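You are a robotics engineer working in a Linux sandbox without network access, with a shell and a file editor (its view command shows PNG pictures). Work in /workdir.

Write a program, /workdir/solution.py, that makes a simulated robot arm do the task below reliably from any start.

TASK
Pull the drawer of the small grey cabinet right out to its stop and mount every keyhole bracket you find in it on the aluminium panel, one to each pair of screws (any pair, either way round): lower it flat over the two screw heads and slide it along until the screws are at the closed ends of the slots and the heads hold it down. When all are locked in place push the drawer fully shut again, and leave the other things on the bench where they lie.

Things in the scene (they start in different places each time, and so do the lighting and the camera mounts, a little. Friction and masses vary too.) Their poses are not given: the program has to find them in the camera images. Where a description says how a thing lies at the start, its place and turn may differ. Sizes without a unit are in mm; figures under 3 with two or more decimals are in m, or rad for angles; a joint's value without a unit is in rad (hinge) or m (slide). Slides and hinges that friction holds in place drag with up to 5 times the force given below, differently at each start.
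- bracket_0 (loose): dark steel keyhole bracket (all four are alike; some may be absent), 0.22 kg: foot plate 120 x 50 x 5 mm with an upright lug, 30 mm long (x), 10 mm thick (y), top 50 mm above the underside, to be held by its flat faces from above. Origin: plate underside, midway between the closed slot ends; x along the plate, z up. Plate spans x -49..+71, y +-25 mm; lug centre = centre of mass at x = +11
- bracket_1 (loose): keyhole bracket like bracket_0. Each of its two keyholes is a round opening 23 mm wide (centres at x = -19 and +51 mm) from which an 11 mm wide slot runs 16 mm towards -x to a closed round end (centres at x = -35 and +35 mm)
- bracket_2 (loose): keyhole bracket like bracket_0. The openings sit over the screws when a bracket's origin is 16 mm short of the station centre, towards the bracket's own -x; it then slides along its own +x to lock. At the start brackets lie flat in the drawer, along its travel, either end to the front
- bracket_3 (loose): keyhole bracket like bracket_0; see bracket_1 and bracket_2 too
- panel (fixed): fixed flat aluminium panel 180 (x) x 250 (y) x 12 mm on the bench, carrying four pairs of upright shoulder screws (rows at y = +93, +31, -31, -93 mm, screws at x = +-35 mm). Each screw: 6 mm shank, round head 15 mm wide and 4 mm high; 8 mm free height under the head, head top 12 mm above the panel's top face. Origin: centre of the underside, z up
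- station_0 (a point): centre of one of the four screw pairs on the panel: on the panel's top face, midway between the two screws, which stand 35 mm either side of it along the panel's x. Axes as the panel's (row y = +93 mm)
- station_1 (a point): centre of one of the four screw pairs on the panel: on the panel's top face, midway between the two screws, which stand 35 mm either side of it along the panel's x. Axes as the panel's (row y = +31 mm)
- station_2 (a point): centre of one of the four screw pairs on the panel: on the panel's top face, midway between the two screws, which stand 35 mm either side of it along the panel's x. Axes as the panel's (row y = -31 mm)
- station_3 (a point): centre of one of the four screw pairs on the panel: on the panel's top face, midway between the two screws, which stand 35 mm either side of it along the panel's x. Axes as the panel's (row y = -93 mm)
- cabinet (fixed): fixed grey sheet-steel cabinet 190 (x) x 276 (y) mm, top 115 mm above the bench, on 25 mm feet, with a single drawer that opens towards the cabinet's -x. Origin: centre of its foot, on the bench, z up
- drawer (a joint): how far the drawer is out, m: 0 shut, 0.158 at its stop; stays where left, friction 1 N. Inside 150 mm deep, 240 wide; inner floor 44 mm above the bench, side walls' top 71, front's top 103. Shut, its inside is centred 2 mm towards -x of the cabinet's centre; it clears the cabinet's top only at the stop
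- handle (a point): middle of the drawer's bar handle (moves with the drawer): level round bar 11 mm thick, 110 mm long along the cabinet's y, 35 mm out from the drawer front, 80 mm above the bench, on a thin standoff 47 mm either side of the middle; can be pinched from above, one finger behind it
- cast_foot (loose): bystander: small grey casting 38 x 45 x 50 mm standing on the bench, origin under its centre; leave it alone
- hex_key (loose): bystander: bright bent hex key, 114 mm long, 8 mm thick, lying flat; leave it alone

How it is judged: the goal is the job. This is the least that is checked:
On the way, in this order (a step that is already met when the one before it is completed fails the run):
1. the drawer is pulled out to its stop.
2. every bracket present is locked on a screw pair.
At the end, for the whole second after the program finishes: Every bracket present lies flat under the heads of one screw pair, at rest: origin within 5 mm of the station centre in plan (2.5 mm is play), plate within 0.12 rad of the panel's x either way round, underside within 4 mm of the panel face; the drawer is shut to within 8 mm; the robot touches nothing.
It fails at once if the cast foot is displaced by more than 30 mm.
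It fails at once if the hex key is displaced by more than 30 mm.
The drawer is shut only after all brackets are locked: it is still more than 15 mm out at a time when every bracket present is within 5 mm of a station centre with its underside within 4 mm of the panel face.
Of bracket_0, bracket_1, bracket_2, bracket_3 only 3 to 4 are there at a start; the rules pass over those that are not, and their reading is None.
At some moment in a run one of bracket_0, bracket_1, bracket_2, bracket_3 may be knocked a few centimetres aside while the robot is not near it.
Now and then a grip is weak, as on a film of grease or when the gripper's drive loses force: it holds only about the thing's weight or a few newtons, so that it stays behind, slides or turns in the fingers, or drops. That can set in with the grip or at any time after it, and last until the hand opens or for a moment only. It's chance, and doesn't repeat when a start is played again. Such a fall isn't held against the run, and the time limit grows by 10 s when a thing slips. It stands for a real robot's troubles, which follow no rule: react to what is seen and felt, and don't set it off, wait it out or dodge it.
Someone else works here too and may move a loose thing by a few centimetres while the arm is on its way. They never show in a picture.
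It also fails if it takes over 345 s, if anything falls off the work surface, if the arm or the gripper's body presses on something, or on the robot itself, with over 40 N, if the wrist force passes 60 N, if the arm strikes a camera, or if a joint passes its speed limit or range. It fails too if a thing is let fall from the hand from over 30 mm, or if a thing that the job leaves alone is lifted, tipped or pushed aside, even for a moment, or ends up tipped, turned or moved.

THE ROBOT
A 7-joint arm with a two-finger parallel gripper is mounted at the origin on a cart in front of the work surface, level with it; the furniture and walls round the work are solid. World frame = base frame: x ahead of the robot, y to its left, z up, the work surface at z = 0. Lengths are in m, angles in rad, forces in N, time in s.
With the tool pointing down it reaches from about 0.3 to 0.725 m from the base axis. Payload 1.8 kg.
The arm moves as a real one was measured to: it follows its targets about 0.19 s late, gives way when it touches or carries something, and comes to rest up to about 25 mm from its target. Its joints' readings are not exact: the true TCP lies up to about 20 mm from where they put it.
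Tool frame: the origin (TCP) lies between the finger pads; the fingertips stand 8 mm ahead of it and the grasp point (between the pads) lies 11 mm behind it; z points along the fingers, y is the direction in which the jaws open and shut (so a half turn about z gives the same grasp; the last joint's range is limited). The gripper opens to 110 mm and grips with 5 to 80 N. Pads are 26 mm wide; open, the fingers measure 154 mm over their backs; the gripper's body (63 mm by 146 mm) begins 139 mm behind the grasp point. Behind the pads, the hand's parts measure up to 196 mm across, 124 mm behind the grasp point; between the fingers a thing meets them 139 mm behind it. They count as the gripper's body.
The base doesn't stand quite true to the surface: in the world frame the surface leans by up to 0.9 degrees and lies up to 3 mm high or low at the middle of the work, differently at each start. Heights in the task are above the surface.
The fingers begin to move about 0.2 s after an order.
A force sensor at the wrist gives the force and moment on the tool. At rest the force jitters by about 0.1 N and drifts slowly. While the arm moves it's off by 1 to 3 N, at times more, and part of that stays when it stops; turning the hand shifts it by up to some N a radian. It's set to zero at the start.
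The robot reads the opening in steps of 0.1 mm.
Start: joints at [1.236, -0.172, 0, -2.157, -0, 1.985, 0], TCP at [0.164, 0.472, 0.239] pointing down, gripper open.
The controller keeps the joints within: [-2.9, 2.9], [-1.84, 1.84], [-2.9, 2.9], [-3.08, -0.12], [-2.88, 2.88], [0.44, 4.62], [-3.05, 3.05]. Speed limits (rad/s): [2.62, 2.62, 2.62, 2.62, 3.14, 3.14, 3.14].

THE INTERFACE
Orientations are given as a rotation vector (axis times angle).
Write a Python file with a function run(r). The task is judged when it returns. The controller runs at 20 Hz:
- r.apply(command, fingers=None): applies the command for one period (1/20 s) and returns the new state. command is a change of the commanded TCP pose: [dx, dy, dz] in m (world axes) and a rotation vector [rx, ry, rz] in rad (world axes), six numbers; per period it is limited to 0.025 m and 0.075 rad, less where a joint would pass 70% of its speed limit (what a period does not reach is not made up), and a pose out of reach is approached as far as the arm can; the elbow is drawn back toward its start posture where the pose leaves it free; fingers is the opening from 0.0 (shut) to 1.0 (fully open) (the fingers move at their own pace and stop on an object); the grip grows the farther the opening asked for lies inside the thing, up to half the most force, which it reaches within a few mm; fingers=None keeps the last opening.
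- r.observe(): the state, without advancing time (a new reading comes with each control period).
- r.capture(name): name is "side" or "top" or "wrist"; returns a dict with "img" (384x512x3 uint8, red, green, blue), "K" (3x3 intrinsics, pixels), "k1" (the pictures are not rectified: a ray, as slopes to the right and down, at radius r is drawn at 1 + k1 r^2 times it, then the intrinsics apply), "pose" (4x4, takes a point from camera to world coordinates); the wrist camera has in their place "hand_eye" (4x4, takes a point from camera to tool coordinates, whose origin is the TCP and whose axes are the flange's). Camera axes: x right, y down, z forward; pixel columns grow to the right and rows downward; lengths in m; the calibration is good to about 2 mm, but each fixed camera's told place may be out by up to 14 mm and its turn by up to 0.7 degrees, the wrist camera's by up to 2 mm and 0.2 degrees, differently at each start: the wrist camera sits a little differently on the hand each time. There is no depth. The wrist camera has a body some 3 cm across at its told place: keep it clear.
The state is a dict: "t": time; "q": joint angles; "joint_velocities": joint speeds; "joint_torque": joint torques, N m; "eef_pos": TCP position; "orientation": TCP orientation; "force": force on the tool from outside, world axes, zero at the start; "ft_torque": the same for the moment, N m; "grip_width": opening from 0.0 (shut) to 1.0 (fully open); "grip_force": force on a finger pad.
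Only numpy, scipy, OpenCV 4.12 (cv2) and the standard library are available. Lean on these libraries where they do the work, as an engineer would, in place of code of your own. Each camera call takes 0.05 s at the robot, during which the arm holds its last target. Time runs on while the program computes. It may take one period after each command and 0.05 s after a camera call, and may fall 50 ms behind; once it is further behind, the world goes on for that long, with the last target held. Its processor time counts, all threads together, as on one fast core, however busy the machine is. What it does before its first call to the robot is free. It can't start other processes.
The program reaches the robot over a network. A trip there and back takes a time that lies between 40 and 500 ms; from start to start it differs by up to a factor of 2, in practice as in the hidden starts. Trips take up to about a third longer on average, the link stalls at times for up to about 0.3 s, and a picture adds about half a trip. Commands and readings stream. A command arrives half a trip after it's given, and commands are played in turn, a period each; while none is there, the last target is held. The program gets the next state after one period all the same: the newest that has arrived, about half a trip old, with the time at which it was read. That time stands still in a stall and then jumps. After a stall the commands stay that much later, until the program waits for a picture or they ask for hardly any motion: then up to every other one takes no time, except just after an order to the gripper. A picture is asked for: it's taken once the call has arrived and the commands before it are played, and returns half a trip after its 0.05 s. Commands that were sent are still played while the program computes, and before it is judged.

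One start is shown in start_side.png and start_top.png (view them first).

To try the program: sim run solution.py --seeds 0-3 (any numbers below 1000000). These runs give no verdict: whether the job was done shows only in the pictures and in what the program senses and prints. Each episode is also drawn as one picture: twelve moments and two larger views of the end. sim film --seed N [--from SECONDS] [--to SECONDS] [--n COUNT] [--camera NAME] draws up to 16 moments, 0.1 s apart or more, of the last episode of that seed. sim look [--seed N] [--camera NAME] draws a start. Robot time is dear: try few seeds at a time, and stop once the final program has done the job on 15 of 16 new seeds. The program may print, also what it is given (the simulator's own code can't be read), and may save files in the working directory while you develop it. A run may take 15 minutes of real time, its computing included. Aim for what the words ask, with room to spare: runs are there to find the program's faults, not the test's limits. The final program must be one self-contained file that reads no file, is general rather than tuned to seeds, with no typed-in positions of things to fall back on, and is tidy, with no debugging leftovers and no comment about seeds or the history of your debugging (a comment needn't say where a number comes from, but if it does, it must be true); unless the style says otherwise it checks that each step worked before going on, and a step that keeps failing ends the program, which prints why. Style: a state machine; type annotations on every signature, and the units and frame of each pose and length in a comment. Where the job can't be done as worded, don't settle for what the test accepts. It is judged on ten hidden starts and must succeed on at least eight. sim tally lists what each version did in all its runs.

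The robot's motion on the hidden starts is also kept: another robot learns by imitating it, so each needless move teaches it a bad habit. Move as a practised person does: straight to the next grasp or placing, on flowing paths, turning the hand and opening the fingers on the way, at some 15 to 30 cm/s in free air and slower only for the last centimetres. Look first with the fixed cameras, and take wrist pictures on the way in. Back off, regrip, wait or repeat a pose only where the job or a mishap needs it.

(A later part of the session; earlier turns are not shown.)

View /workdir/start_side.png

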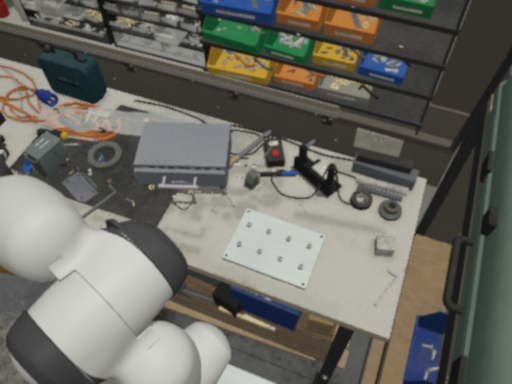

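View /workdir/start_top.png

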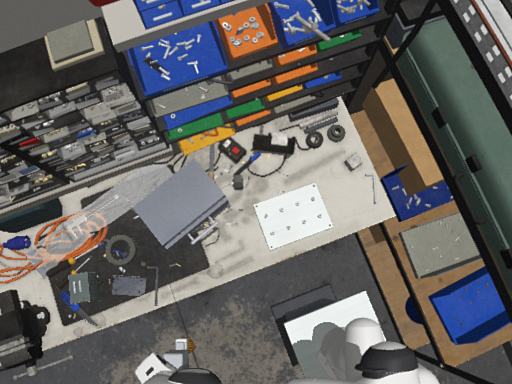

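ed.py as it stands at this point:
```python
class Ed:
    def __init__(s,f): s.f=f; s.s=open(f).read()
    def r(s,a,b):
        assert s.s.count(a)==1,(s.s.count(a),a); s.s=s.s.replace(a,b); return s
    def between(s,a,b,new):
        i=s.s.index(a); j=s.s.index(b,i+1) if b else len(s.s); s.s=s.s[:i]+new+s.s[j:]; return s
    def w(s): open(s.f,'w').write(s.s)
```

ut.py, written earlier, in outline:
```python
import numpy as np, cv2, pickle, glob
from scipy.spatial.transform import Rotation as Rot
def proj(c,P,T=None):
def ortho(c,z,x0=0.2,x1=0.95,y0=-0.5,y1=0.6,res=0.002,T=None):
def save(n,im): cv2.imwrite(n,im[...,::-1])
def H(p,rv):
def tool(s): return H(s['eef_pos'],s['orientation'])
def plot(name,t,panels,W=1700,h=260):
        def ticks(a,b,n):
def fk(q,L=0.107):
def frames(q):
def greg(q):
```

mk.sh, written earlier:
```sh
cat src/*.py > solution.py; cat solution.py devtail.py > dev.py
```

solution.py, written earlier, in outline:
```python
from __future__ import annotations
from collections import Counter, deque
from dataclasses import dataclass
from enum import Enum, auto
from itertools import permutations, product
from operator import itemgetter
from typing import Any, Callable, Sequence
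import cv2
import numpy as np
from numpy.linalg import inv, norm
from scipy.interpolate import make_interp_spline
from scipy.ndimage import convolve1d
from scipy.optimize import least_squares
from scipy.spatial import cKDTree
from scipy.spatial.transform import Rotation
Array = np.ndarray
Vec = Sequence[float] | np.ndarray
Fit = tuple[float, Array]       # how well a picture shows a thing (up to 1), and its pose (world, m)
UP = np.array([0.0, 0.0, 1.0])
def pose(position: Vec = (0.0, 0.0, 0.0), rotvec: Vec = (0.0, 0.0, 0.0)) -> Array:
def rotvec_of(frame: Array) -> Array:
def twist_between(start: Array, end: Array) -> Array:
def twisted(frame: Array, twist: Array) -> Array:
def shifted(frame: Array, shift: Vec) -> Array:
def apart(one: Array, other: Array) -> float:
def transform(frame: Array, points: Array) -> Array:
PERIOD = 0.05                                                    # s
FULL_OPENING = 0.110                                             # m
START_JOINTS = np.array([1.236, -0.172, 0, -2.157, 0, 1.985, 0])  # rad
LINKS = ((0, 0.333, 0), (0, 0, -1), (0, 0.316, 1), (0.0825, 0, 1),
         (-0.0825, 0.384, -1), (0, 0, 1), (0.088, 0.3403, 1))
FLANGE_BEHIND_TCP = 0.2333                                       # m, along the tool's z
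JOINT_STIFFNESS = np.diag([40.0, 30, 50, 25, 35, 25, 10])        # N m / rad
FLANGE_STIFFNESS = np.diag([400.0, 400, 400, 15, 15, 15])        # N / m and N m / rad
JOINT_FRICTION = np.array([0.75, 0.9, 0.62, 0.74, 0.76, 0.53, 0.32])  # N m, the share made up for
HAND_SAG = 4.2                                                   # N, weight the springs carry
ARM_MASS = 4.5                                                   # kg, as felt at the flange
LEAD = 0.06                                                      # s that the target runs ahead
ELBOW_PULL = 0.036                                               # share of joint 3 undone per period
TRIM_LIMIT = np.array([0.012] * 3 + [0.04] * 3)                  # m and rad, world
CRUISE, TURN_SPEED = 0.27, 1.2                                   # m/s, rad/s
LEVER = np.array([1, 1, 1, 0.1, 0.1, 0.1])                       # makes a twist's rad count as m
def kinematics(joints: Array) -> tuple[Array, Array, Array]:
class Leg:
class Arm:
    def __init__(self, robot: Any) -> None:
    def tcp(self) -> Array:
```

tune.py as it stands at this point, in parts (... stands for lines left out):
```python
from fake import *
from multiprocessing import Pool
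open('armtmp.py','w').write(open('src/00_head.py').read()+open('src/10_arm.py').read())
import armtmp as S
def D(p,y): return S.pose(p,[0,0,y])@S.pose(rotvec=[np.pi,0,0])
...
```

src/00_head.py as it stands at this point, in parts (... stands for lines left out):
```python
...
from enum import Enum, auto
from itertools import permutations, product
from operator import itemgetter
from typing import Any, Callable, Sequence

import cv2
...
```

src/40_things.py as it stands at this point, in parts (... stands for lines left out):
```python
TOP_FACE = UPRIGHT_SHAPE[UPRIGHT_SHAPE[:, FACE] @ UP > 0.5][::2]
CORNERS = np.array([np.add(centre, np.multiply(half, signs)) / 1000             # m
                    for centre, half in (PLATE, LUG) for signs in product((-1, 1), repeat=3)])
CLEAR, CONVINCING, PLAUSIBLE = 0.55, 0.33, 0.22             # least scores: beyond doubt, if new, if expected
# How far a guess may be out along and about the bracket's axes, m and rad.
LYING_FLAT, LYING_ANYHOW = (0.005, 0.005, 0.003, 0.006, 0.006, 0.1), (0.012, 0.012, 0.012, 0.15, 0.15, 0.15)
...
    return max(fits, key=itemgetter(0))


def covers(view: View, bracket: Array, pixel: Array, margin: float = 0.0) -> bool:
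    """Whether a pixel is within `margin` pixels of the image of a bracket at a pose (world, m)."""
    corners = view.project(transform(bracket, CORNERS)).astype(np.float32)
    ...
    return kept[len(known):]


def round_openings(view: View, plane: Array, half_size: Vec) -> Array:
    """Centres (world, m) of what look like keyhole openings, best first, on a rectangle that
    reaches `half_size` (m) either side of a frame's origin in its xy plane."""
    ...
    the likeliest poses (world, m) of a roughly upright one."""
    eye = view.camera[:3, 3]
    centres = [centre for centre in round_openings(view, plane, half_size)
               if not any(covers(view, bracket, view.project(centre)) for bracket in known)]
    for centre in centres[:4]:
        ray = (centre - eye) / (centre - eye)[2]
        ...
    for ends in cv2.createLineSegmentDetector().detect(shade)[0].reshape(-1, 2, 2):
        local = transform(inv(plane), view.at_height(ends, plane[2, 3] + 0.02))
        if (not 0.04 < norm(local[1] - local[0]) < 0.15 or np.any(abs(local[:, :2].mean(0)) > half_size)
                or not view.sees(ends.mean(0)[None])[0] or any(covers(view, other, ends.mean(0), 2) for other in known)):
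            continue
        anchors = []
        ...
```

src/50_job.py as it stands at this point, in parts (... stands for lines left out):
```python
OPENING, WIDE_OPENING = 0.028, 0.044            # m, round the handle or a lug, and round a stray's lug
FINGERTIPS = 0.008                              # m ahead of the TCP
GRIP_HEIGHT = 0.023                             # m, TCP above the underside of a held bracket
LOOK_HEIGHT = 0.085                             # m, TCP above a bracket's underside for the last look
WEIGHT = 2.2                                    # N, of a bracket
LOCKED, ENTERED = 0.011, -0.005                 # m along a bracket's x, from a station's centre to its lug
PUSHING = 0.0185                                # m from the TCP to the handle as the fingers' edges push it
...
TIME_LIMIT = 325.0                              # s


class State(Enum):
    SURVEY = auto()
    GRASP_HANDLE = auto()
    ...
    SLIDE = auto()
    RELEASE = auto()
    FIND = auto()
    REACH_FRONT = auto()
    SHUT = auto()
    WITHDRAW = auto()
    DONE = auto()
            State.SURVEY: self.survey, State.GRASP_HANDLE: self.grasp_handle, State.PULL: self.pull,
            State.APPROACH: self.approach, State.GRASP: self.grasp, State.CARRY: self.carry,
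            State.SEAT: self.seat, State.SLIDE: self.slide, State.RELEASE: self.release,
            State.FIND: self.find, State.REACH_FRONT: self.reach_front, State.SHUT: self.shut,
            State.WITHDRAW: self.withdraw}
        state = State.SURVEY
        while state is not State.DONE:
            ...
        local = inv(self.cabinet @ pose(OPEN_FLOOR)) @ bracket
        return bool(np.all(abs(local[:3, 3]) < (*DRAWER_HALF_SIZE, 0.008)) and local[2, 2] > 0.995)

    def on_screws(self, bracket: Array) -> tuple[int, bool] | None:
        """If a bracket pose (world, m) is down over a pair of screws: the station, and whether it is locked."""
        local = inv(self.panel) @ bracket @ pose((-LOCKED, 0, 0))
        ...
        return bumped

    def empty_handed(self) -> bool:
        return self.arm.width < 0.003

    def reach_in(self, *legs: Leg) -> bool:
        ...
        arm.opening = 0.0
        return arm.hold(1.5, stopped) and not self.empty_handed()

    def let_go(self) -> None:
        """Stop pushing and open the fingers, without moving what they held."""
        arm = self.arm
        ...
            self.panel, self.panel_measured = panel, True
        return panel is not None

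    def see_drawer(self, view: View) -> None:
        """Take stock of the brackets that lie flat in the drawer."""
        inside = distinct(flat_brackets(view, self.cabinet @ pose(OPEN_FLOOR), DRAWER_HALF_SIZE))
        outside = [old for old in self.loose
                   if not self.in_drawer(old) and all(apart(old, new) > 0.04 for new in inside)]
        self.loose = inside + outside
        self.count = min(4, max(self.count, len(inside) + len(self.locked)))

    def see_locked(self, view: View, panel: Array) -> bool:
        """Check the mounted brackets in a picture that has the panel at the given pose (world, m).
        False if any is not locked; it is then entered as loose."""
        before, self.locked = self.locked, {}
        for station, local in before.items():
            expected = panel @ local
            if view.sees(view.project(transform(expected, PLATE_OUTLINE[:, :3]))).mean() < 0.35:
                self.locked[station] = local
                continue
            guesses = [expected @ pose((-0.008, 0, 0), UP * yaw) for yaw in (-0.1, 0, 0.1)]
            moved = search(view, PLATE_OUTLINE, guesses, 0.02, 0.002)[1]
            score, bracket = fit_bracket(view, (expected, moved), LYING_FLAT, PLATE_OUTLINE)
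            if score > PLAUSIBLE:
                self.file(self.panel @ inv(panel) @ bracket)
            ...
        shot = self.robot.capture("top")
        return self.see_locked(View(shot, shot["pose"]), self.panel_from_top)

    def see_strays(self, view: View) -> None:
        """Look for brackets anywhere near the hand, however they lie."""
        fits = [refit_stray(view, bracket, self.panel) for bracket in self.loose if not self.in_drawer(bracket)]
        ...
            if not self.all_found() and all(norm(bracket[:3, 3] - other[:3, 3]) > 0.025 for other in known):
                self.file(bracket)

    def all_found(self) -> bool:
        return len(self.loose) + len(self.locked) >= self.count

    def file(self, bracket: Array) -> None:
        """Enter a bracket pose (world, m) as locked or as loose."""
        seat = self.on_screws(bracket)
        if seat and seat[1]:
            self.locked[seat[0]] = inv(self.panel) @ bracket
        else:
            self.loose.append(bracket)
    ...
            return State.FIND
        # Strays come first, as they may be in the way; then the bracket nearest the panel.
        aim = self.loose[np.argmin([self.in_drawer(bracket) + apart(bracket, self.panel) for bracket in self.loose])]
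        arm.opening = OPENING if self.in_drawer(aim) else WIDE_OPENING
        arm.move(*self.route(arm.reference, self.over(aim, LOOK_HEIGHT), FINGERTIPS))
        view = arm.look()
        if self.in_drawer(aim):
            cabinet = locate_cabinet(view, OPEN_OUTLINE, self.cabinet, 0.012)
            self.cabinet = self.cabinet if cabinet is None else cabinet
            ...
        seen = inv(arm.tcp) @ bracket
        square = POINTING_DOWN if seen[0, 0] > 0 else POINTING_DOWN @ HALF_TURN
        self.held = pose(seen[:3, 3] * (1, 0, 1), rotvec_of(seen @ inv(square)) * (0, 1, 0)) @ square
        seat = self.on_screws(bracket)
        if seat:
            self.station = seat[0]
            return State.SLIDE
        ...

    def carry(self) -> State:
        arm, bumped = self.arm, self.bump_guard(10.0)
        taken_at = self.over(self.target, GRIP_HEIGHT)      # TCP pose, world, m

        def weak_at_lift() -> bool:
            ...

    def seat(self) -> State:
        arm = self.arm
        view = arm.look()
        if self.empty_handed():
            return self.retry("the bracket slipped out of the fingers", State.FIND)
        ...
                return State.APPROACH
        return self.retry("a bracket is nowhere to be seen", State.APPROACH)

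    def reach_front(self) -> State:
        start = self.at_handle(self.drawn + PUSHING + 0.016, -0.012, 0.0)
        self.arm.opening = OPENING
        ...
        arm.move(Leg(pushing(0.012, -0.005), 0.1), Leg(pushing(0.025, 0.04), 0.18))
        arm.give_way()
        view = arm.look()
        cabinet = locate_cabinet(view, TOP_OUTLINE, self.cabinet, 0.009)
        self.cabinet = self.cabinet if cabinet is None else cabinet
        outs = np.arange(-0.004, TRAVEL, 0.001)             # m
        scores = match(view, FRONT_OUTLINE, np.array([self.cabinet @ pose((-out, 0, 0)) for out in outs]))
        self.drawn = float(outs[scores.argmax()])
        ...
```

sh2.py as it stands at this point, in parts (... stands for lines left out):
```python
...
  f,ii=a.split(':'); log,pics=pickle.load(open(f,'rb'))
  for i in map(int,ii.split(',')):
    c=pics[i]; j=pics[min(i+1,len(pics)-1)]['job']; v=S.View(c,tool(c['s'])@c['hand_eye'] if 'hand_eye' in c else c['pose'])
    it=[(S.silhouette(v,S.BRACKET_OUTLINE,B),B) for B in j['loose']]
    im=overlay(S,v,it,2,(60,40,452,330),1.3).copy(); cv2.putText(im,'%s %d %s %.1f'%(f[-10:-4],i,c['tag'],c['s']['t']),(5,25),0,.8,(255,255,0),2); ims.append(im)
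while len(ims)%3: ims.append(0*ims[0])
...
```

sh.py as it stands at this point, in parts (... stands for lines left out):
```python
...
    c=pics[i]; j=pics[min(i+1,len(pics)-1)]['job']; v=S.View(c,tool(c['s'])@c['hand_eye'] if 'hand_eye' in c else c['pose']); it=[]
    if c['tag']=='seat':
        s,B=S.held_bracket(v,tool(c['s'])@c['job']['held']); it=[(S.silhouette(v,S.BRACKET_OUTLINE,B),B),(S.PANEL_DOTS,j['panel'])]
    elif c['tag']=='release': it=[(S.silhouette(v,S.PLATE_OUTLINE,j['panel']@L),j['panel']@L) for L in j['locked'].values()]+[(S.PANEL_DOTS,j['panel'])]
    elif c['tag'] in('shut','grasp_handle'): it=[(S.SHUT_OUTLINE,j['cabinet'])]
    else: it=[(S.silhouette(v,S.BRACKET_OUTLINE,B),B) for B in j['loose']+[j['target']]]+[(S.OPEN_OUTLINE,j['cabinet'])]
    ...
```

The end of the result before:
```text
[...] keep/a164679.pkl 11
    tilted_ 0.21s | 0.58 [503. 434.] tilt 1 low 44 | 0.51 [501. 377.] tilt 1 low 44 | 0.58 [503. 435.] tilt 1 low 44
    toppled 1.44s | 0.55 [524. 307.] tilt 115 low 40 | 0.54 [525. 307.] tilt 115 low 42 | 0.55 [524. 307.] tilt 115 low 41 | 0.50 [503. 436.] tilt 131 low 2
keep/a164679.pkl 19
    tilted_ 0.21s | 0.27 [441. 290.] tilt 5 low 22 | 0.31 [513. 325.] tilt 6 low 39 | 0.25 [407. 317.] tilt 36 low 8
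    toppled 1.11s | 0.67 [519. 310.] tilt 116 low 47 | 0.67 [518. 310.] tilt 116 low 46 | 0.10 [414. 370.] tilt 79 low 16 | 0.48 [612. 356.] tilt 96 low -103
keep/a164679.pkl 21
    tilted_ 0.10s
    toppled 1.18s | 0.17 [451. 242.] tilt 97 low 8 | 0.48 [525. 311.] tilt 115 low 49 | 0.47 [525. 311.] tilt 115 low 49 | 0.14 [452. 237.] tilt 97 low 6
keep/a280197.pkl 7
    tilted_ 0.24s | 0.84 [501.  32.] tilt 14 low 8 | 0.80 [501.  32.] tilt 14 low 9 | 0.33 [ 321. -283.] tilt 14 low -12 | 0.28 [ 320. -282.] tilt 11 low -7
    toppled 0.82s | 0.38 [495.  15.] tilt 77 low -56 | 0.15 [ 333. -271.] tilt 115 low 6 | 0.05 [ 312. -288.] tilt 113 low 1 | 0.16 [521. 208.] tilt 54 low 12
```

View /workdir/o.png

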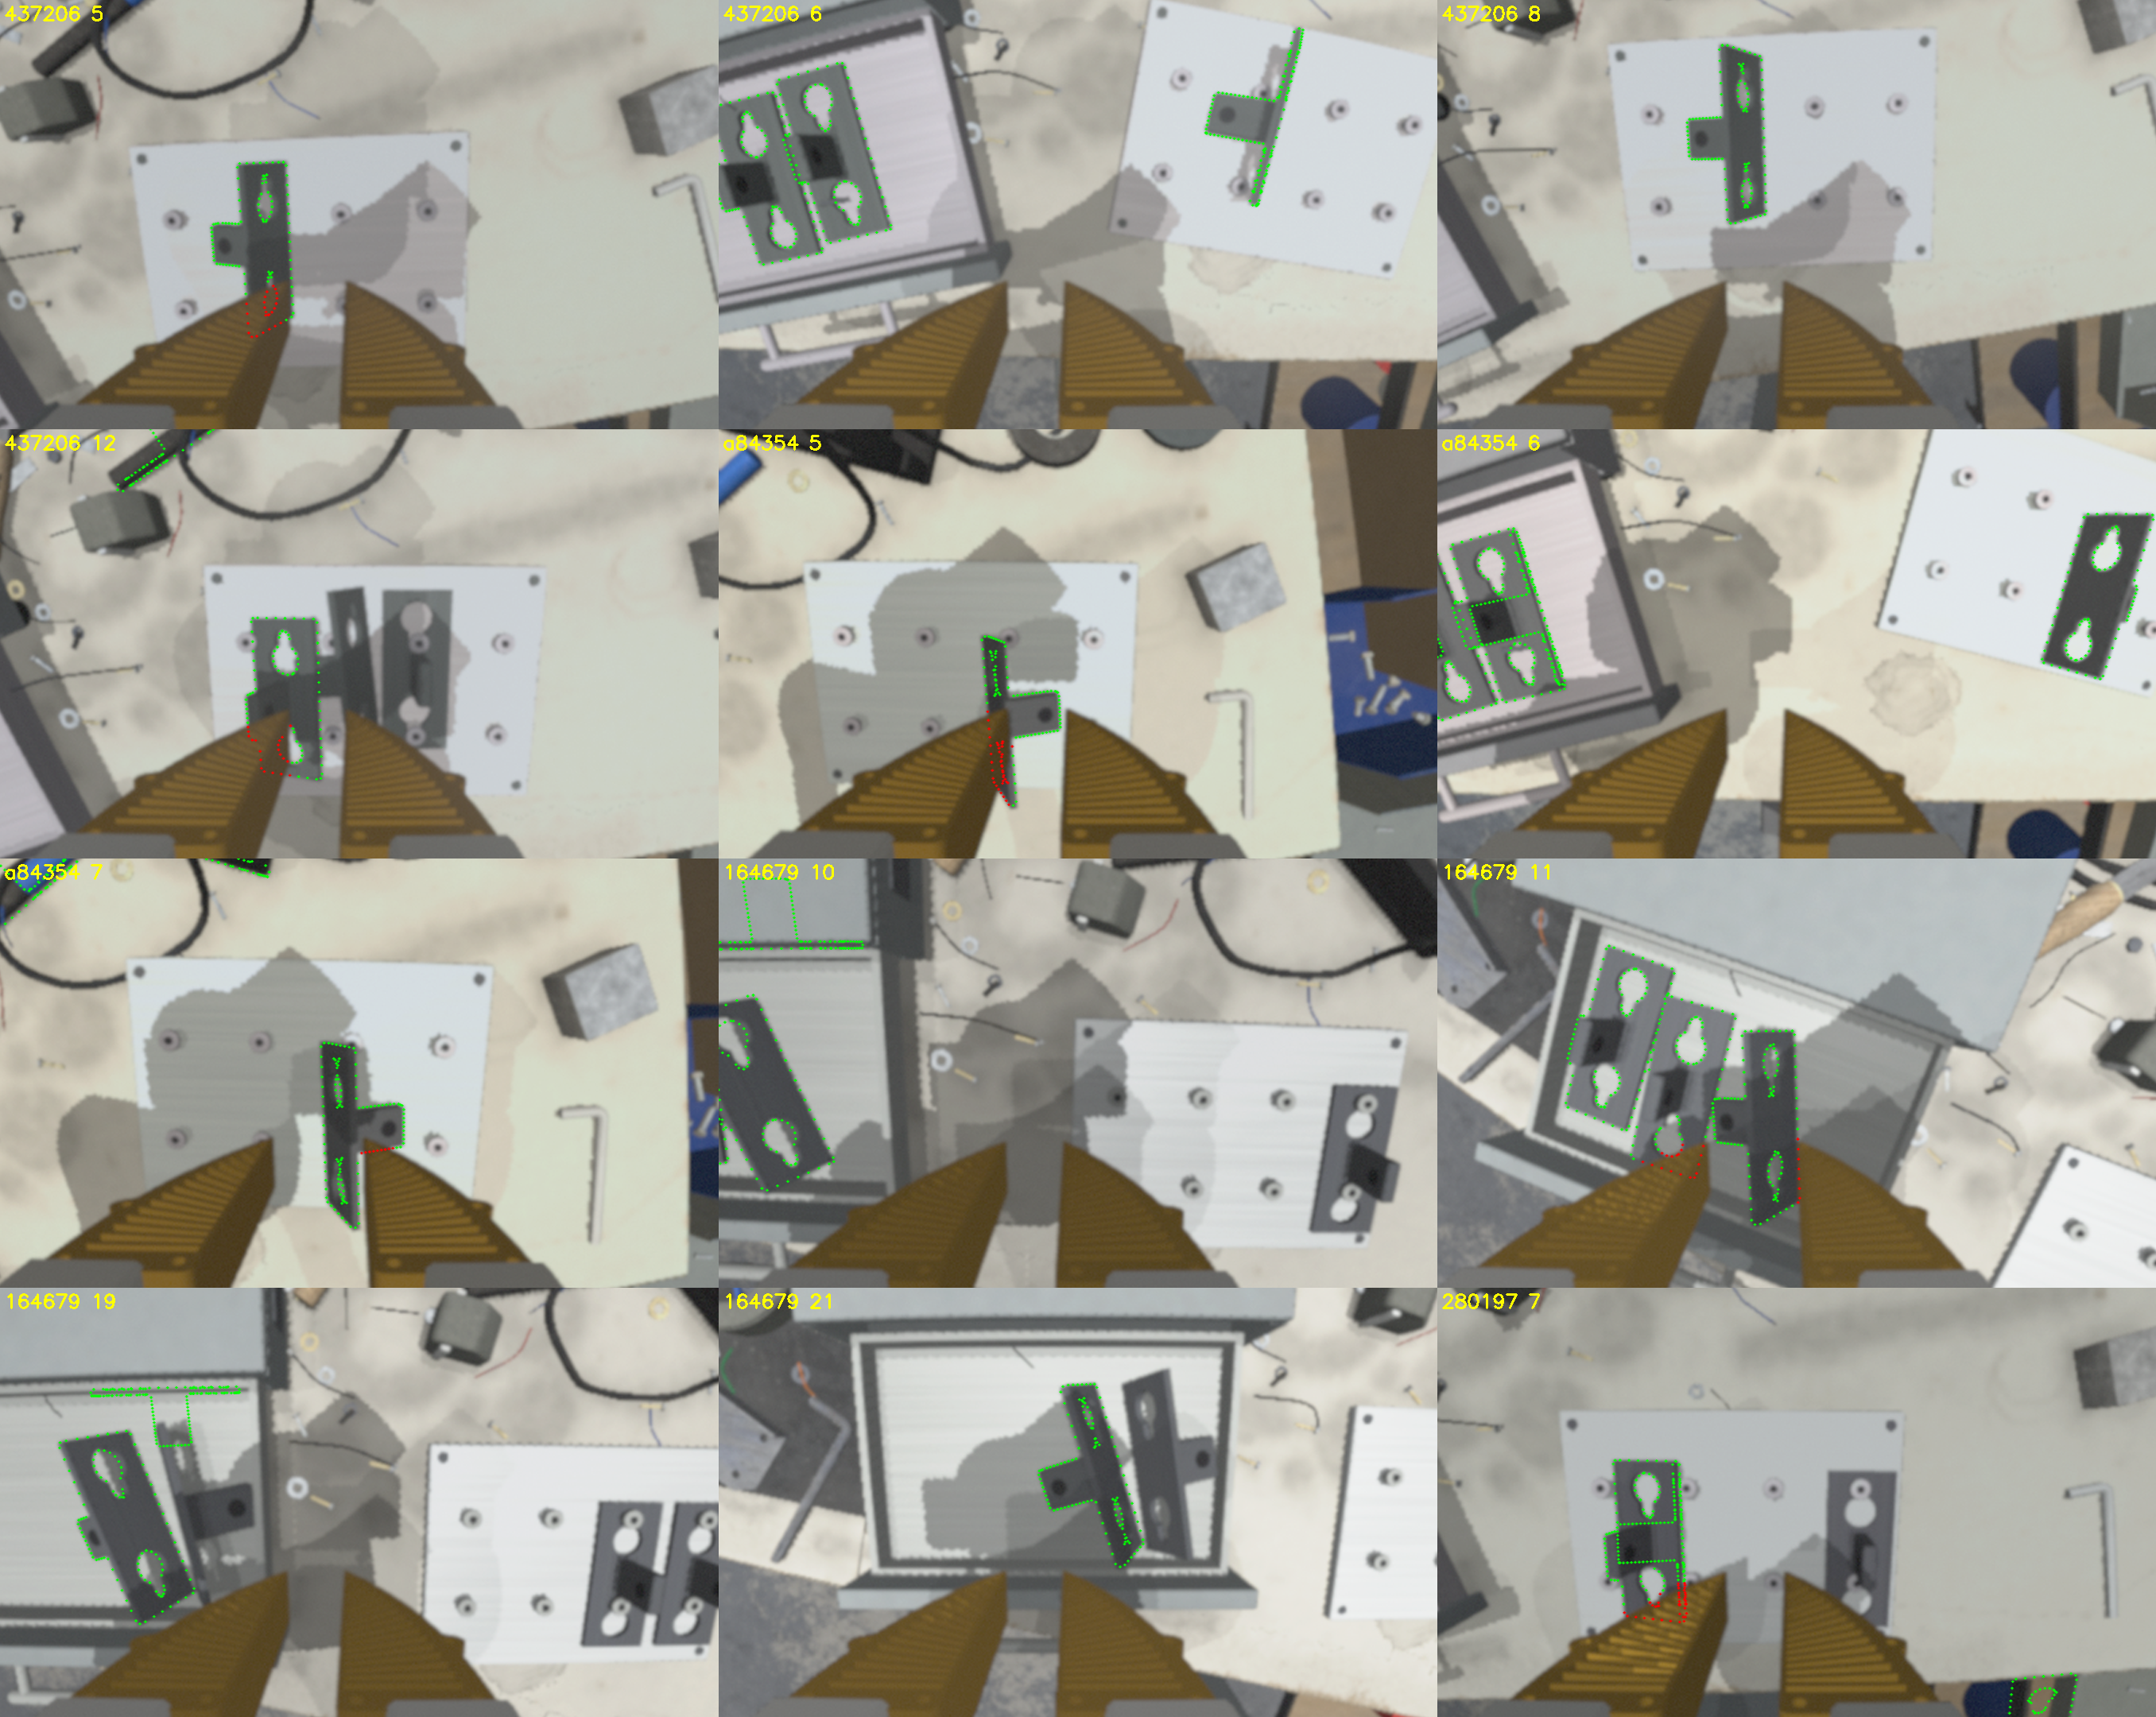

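```bash
cd /workdir; python3 - <<'E'
from ed import *
Ed('src/00_head.py').r("Callable, Sequence","Callable, Iterator, Sequence").w()
e=Ed('src/40_things.py')
e.between("def covers(","def round_openings",'''def covers(view: View, brackets: Sequence[Array], pixel: Array) -> bool:
    """Whether a pixel is on the plate of a bracket at any of these poses (world, m)."""
    plates = (view.project(transform(bracket, CORNERS[:8])).astype(np.float32) for bracket in brackets)
    return any(cv2.pointPolygonTest(cv2.convexHull(plate), pixel.tolist(), True) > -2.5 for plate in plates)


def distinct(view: View, fits: list[Fit], known: Sequence[Array] = (), least: float = CONVINCING) -> list[Array]:
    """Poses (world, m) of the good fits, best first, each bracket once and none of the `known` ones."""
    kept = list(known)
    for score, bracket in sorted(fits, key=itemgetter(0), reverse=True):
        if score > least and not covers(view, kept, view.project(bracket[:3, 3])):
            kept.append(bracket)
    return kept[len(known):]


def on_its_side(bracket: Array) -> bool:
    """Whether a long edge of the plate points up more than the lug does, at a pose (world, m)."""
    return bool(abs(bracket[2, 1]) > bracket[2, 2])


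''')
e.r("not any(covers(view, bracket, view.project(centre)) for bracket in known)","not covers(view, known, view.project(centre))").r("any(covers(view, other, ends.mean(0), 2) for other in known)","covers(view, known, ends.mean(0))").r("= 0.55, 0.33, 0.22 ","= 0.60, 0.33, 0.22 ")
e.w()
e=Ed('src/50_job.py')
e.r("    REACH_FRONT = auto()\n","    GRASP_EDGE = auto()\n    STAND_UP = auto()\n    REACH_FRONT = auto()\n")
e.r("State.FIND: self.find, State.REACH_FRONT: self.reach_front, State.SHUT: self.shut,\n            State.WITHDRAW","State.FIND: self.find, State.GRASP_EDGE: self.grasp_edge, State.STAND_UP: self.stand_up,\n            State.REACH_FRONT: self.reach_front, State.SHUT: self.shut, State.WITHDRAW")
e.r("self.arm.width < 0.003","self.arm.width < 0.0015")
e.r("WEIGHT = 2.2 ","EDGE_GRIP = 0.016                               # m from the plate's middle to the TCP, when held by an edge\nSETTING_ROLL = 0.88                             # rad; from this slant a bracket on its edge sinks upright\nMAX_TILT = 0.6                                  # rad from the vertical at which the hand will grasp\nWEIGHT = 2.2 ")
e.between("    def over(","    def route",'''    def over(self, place: Array, height: float) -> Array:
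        """TCP pose (world, m) at a height (m) on the z of a frame (world, m), camera away from the base."""
        heading = place[:2, 3] / norm(place[:2, 3]) + 0.2 * self.arm.reference[:2, 0]
        facing = place if place[:2, 0] @ heading > 0 else place @ HALF_TURN
        return facing @ pose(UP * height) @ POINTING_DOWN

    def free_lane(self) -> float:
        """Where across the drawer (m, cabinet y) a bracket has the most room."""
        taken = [transform(inv(self.cabinet) @ bracket, CORNERS)[:, 1] for bracket in self.loose]
        lanes = np.linspace(-0.084, 0.084, 43)
        room = abs(lanes[:, None] - np.concatenate([[-0.12, 0.12], *taken])).min(1)
        return float(lanes[np.minimum(room, 0.07).argmax()])

''')
e.r("class State(Enum):",'''def grasp_frame(bracket: Array, max_tilt: float) -> Array:
    """For a bracket pose (world, m), a frame (world, m) where the TCP holds it: on the lug, or on
    the upper edge if it has toppled. Its z points at the hand, at most `max_tilt` (rad) from up."""
    frame = bracket @ pose(UP * GRIP_HEIGHT)
    if on_its_side(bracket):
        side = np.sign(bracket[2, 1])
        frame = bracket @ pose((0, side * EDGE_GRIP, 0.0025), (-side * np.pi / 2, 0, 0))
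    axis = np.cross(frame[:3, 2], UP)
    excess = max(0.0, np.arctan2(norm(axis), frame[2, 2]) - max_tilt)
    return twisted(frame, np.r_[np.zeros(3), axis * excess / (norm(axis) + 1e-9)])


class State(Enum):''')
e.between("    def see_drawer","    def see_locked",'''    def see_drawer(self, view: View) -> None:
        """Take stock of the brackets that lie flat in the drawer."""
        inside = distinct(view, flat_brackets(view, self.cabinet @ pose(OPEN_FLOOR), DRAWER_HALF_SIZE))
        outside = [old for old in self.loose
                   if not self.in_drawer(old) and all(apart(old, new) > 0.04 for new in inside)]
        self.loose = inside + outside
        self.count = min(len(STATION_ROWS), max(self.count, len(inside) + len(self.locked)))

    def see_cabinet(self, view: View, outline: Array) -> None:
        """Measure the cabinet anew, if enough of it shows."""
        cabinet = locate_cabinet(view, outline, self.cabinet, 0.012)
        if cabinet is not None:
            self.cabinet = cabinet

''')
e.r("transform(expected, PLATE_OUTLINE[:, :3])","transform(expected, TOP_FACE[:, PLACE])").r("search(view, PLATE_OUTLINE, guesses","search(view, silhouette(view, MOUNTED_SHAPE, expected), guesses").r("fit_bracket(view, (expected, moved), LYING_FLAT, PLATE_OUTLINE)","fit_bracket(view, MOUNTED_SHAPE, (expected, moved), LYING_FLAT)")
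e.between("    def see_strays","    def all_found",'''    def see_everything(self, view: View) -> None:
        """Take stock of the brackets from the drawer to the panel, however they lie."""
        drawer = self.cabinet @ pose(OPEN_FLOOR)
        if apart(self.arm.tcp, self.panel) < 0.2 and self.see_panel(view):
            self.see_locked(view, self.panel)
        known = [self.panel @ local for local in self.locked.values()]
        fits = [refit_stray(view, [bracket], self.panel) for bracket in self.loose if not self.in_drawer(bracket)]
        self.loose = [bracket for bracket in self.loose if self.in_drawer(bracket)]
        if apart(self.arm.tcp, drawer) < 0.14:
            self.see_cabinet(view, OPEN_OUTLINE)
            flat = flat_brackets(view, self.cabinet @ pose(OPEN_FLOOR), DRAWER_HALF_SIZE)
            self.loose = distinct(view, flat, least=0.45)
            fits += flat
        known += self.loose

        dx, dy = drawer[:2, 3] - self.panel[:2, 3]
        corridor = pose(self.panel[:3, 3] + (dx / 2, dy / 2, 0.025), UP * np.arctan2(dy, dx))    # world, m
        for guess in (tilted_guesses, toppled_guesses):
            certain = known + distinct(view, fits, known, CLEAR)
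            if len(certain) < self.count:
                fits += [refit_stray(view, frames, self.panel)
                         for frames in guess(view, corridor, (np.hypot(dx, dy) / 2 + 0.18, 0.125), certain)]
        fits = [(score, bracket) for score, bracket in fits if score > CLEAR or self.resting(bracket)]
        for bracket in distinct(view, fits, known):
            if not self.all_found():
                self.file(bracket)

''')
e.r("    def on_screws(",'''    def resting(self, bracket: Array) -> bool:
        """Whether at a pose (world, m) a bracket's lowest corner is about on the bench, panel or drawer floor."""
        corners = transform(inv(self.cabinet @ pose(OPEN_FLOOR)) @ bracket, CORNERS)
        if np.all(abs(corners.mean(0)[:2]) < DRAWER_HALF_SIZE):
            return bool(abs(corners[:, 2].min()) < 0.013)
        return bool(-0.013 < transform(inv(self.panel) @ bracket, CORNERS)[:, 2].min() < 0.032)

    def on_screws(''')
e.between("        arm.opening = OPENING if self.in_drawer(aim)","        seat = self.on_screws(bracket)\n        if seat:\n",'''        orderly = self.in_drawer(aim) or self.on_screws(aim)
        arm.opening = OPENING if orderly else WIDE_OPENING
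        vantage = self.over(grasp_frame(aim, 0.05), LOOK_HEIGHT if orderly else LOOK_HEIGHT + 0.02)
        arm.move(*self.route(arm.reference, vantage, FINGERTIPS))
        view = arm.look()
        if self.in_drawer(aim):
            self.see_cabinet(view, OPEN_OUTLINE)
            self.see_drawer(view)
        if not self.in_drawer(aim) or not self.all_found():
            self.see_everything(view)
        gaps = [apart(bracket, aim) for bracket in self.loose]
        if min(gaps, default=1.0) > 0.05:
            return self.retry("the bracket is not where it was", State.APPROACH if self.all_found() else State.FIND)
        self.target = self.loose[np.argmin(gaps)]
        return State.GRASP_EDGE if on_its_side(self.target) else State.GRASP

    def grasp(self) -> State:
        if not self.take_hold():
            return self.retry("the fingers did not get hold of the lug", State.APPROACH)
''')
e.r("        seat = self.on_screws(bracket)\n        if seat:\n","        seat = self.on_screws(self.target)\n        if seat:\n")
e.r("LOOK_HEIGHT = 0.085                             # m, TCP above a bracket's underside for the last look","LOOK_HEIGHT = 0.062                             # m, TCP above the grasp for the last look")
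e.r("    def let_go(",'''    def take_hold(self) -> bool:
        """Come down on the target and pinch it. True if it is then in the fingers."""
        arm, place = self.arm, grasp_frame(self.target, MAX_TILT)
        height = min(0.049, norm(place[:3, 3] - arm.reference[:3, 3]))      # m before the grasp to be in line
        if not (self.reach_in(Leg(self.over(place, height), 0.15), Leg(self.over(place, 0.0), 0.11)) and self.pinch()):
            return False
        self.loose = [other for other in self.loose if other is not self.target]
        # The pads square it up and centre it; its place and swing between them stay as they were.
        gripped = self.over(grasp_frame(self.target, np.pi), 0.0)
        seen = inv(arm.tcp) @ gripped
        self.held = pose(seen[:3, 3] * (1, 0, 1), rotvec_of(seen) * (0, 1, 0)) @ inv(gripped) @ self.target
        return True

    def let_go(''')
e.r("taken_at = self.over(self.target, GRIP_HEIGHT)      #","taken_at = self.over(grasp_frame(self.target, MAX_TILT), 0.0)       #")
e.between("            view = arm.look()\n            if apart(vantage, drawer)","    def reach_front",'''            self.see_everything(arm.look())
            if self.all_found():
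                return State.APPROACH
        return self.retry("a bracket is nowhere to be seen", State.APPROACH)

    def grasp_edge(self) -> State:
        if not self.take_hold():
            return self.retry("the fingers did not get hold of the toppled bracket", State.APPROACH)
        return State.STAND_UP

    def stand_up(self) -> State:
        """Set a toppled bracket's lower edge on the drawer's floor, rolled so far that it sinks upright."""
        arm = self.arm
        side = np.sign(inv(self.held)[1, 3])                # of the bracket's y on which the fingers are
        lane = self.cabinet @ pose(OPEN_FLOOR + (-0.002, self.free_lane(), 0))
        lying = lane if self.held[0, 0] > 0 else lane @ HALF_TURN           # bracket pose, world, m
        edge = np.array([0, -side * 0.025, 0])              # m, bracket frame
        setting = lying @ pose(edge, (side * SETTING_ROLL, 0, 0)) @ pose(-edge) @ inv(self.held)
        if not arm.move(*self.route(arm.reference, setting, 0.045, UP * WEIGHT), until=self.empty_handed):
            return self.retry("the bracket slipped out of the fingers", State.FIND)
        landed = self.bump_guard(3.5)
        if arm.move(Leg(shifted(setting, UP * 0.015), 0.12, UP * WEIGHT), Leg(shifted(setting, UP * -0.004), 0.04),
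                    until=self.bump_guard(8.0)):
            arm.hold(0.5, landed)
        self.let_go()
        arm.move(Leg(arm.reference @ pose(UP * -0.04), 0.08),
                 Leg(shifted(arm.reference @ pose(UP * -0.05), UP * 0.025), 0.15))
        self.loose.append(lying)
        return self.retry("a bracket had toppled and was stood up", State.APPROACH)

''')
e.r('''        cabinet = locate_cabinet(view, TOP_OUTLINE, self.cabinet, 0.009)
        self.cabinet = self.cabinet if cabinet is None else cabinet
''','''        self.see_cabinet(view, TOP_OUTLINE)
''')
e.w()
E
sed -i 's/S.BRACKET_OUTLINE/S.WHOLE_SHAPE/g; s/S.PLATE_OUTLINE/S.MOUNTED_SHAPE/g' sh.py sh2.py; sh mk.sh
cat > rp.py <<'E'
from ut import *
import solution as S,sys,time,types,copy
cv2.setNumThreads(1)
def restore(c):
    j=S.Job.__new__(S.Job); j.__dict__.update(copy.deepcopy(c['job'])); j.arm=types.SimpleNamespace(tcp=tool(c['s']),reference=tool(c['s']))
    return j,S.View(c,tool(c['s'])@c['hand_eye'] if 'hand_eye' in c else c['pose'])
if __name__=='__main__':
 for a in sys.argv[1:]:
  f,ii=a.split(':'); log,pics=pickle.load(open(f,'rb'))
  for i in map(int,ii.split(',')):
    j,v=restore(pics[i]); t=time.process_time(); j.see_everything(v)
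    print(f,i,'%.2fs'%(time.process_time()-t),j.panel_measured,len(j.locked),j.count,*['| %s tilt %d low %d'%((B[:2,3]*1e3).round(),np.degrees(np.arccos(B[2,2])),1e3*S.transform(np.linalg.inv(j.panel)@B,S.CORNERS)[:,2].min()) for B in j.loose])
E
OMP_NUM_THREADS=1 python3 rp.py keep/a437206.pkl:5,6,8,12 keep/a84354.pkl:5,6,7 keep/a164679.pkl:10,11,19,21 keep/a280197.pkl:7
```

```text
keep/a437206.pkl 5 0.73s True 0 3 | [547. 307.] tilt 0 low 51 | [528. 361.] tilt 0 low 51 | [570. -18.] tilt 115 low 3
keep/a437206.pkl 6 0.54s True 0 3 | [547. 307.] tilt 0 low 51 | [528. 361.] tilt 0 low 51 | [577. -15.] tilt 113 low 13
keep/a437206.pkl 8 0.73s True 0 3 | [530. 364.] tilt 0 low 51 | [550. 310.] tilt 0 low 49 | [572. -17.] tilt 115 low 8
keep/a437206.pkl 12 0.68s True 1 3 | [556.  28.] tilt 20 low 7
keep/a84354.pkl 5 0.44s True 0 4 | [537. 314.] tilt 0 low 55 | [522. 373.] tilt 0 low 55 | [502. 429.] tilt 0 low 54 | [ 552. -129.] tilt 113 low 1
keep/a84354.pkl 6 0.84s True 0 4 | [537. 314.] tilt 0 low 55 | [522. 373.] tilt 0 low 55 | [502. 429.] tilt 0 low 54 | [ 563. -125.] tilt 115 low 12
keep/a84354.pkl 7 0.44s True 0 4 | [537. 314.] tilt 0 low 52 | [522. 373.] tilt 0 low 52 | [502. 429.] tilt 0 low 51 | [ 554. -129.] tilt 113 low 2
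keep/a164679.pkl 10 0.72s True 1 4 | [505. 435.] tilt 1 low 44 | [514. 377.] tilt 1 low 46
keep/a164679.pkl 11 1.07s True 1 4 | [503. 435.] tilt 1 low 43 | [501. 377.] tilt 1 low 44 | [524. 307.] tilt 115 low 40
keep/a164679.pkl 19 0.86s True 2 4 | [519. 310.] tilt 116 low 46
keep/a164679.pkl 21 0.89s True 2 4 | [525. 311.] tilt 115 low 49
keep/a280197.pkl 7 0.22s True 1 4 | [505. 340.] tilt 0 low 49 | [505. 407.] tilt 0 low 48 | [501.  31.] tilt 14 low 9
```

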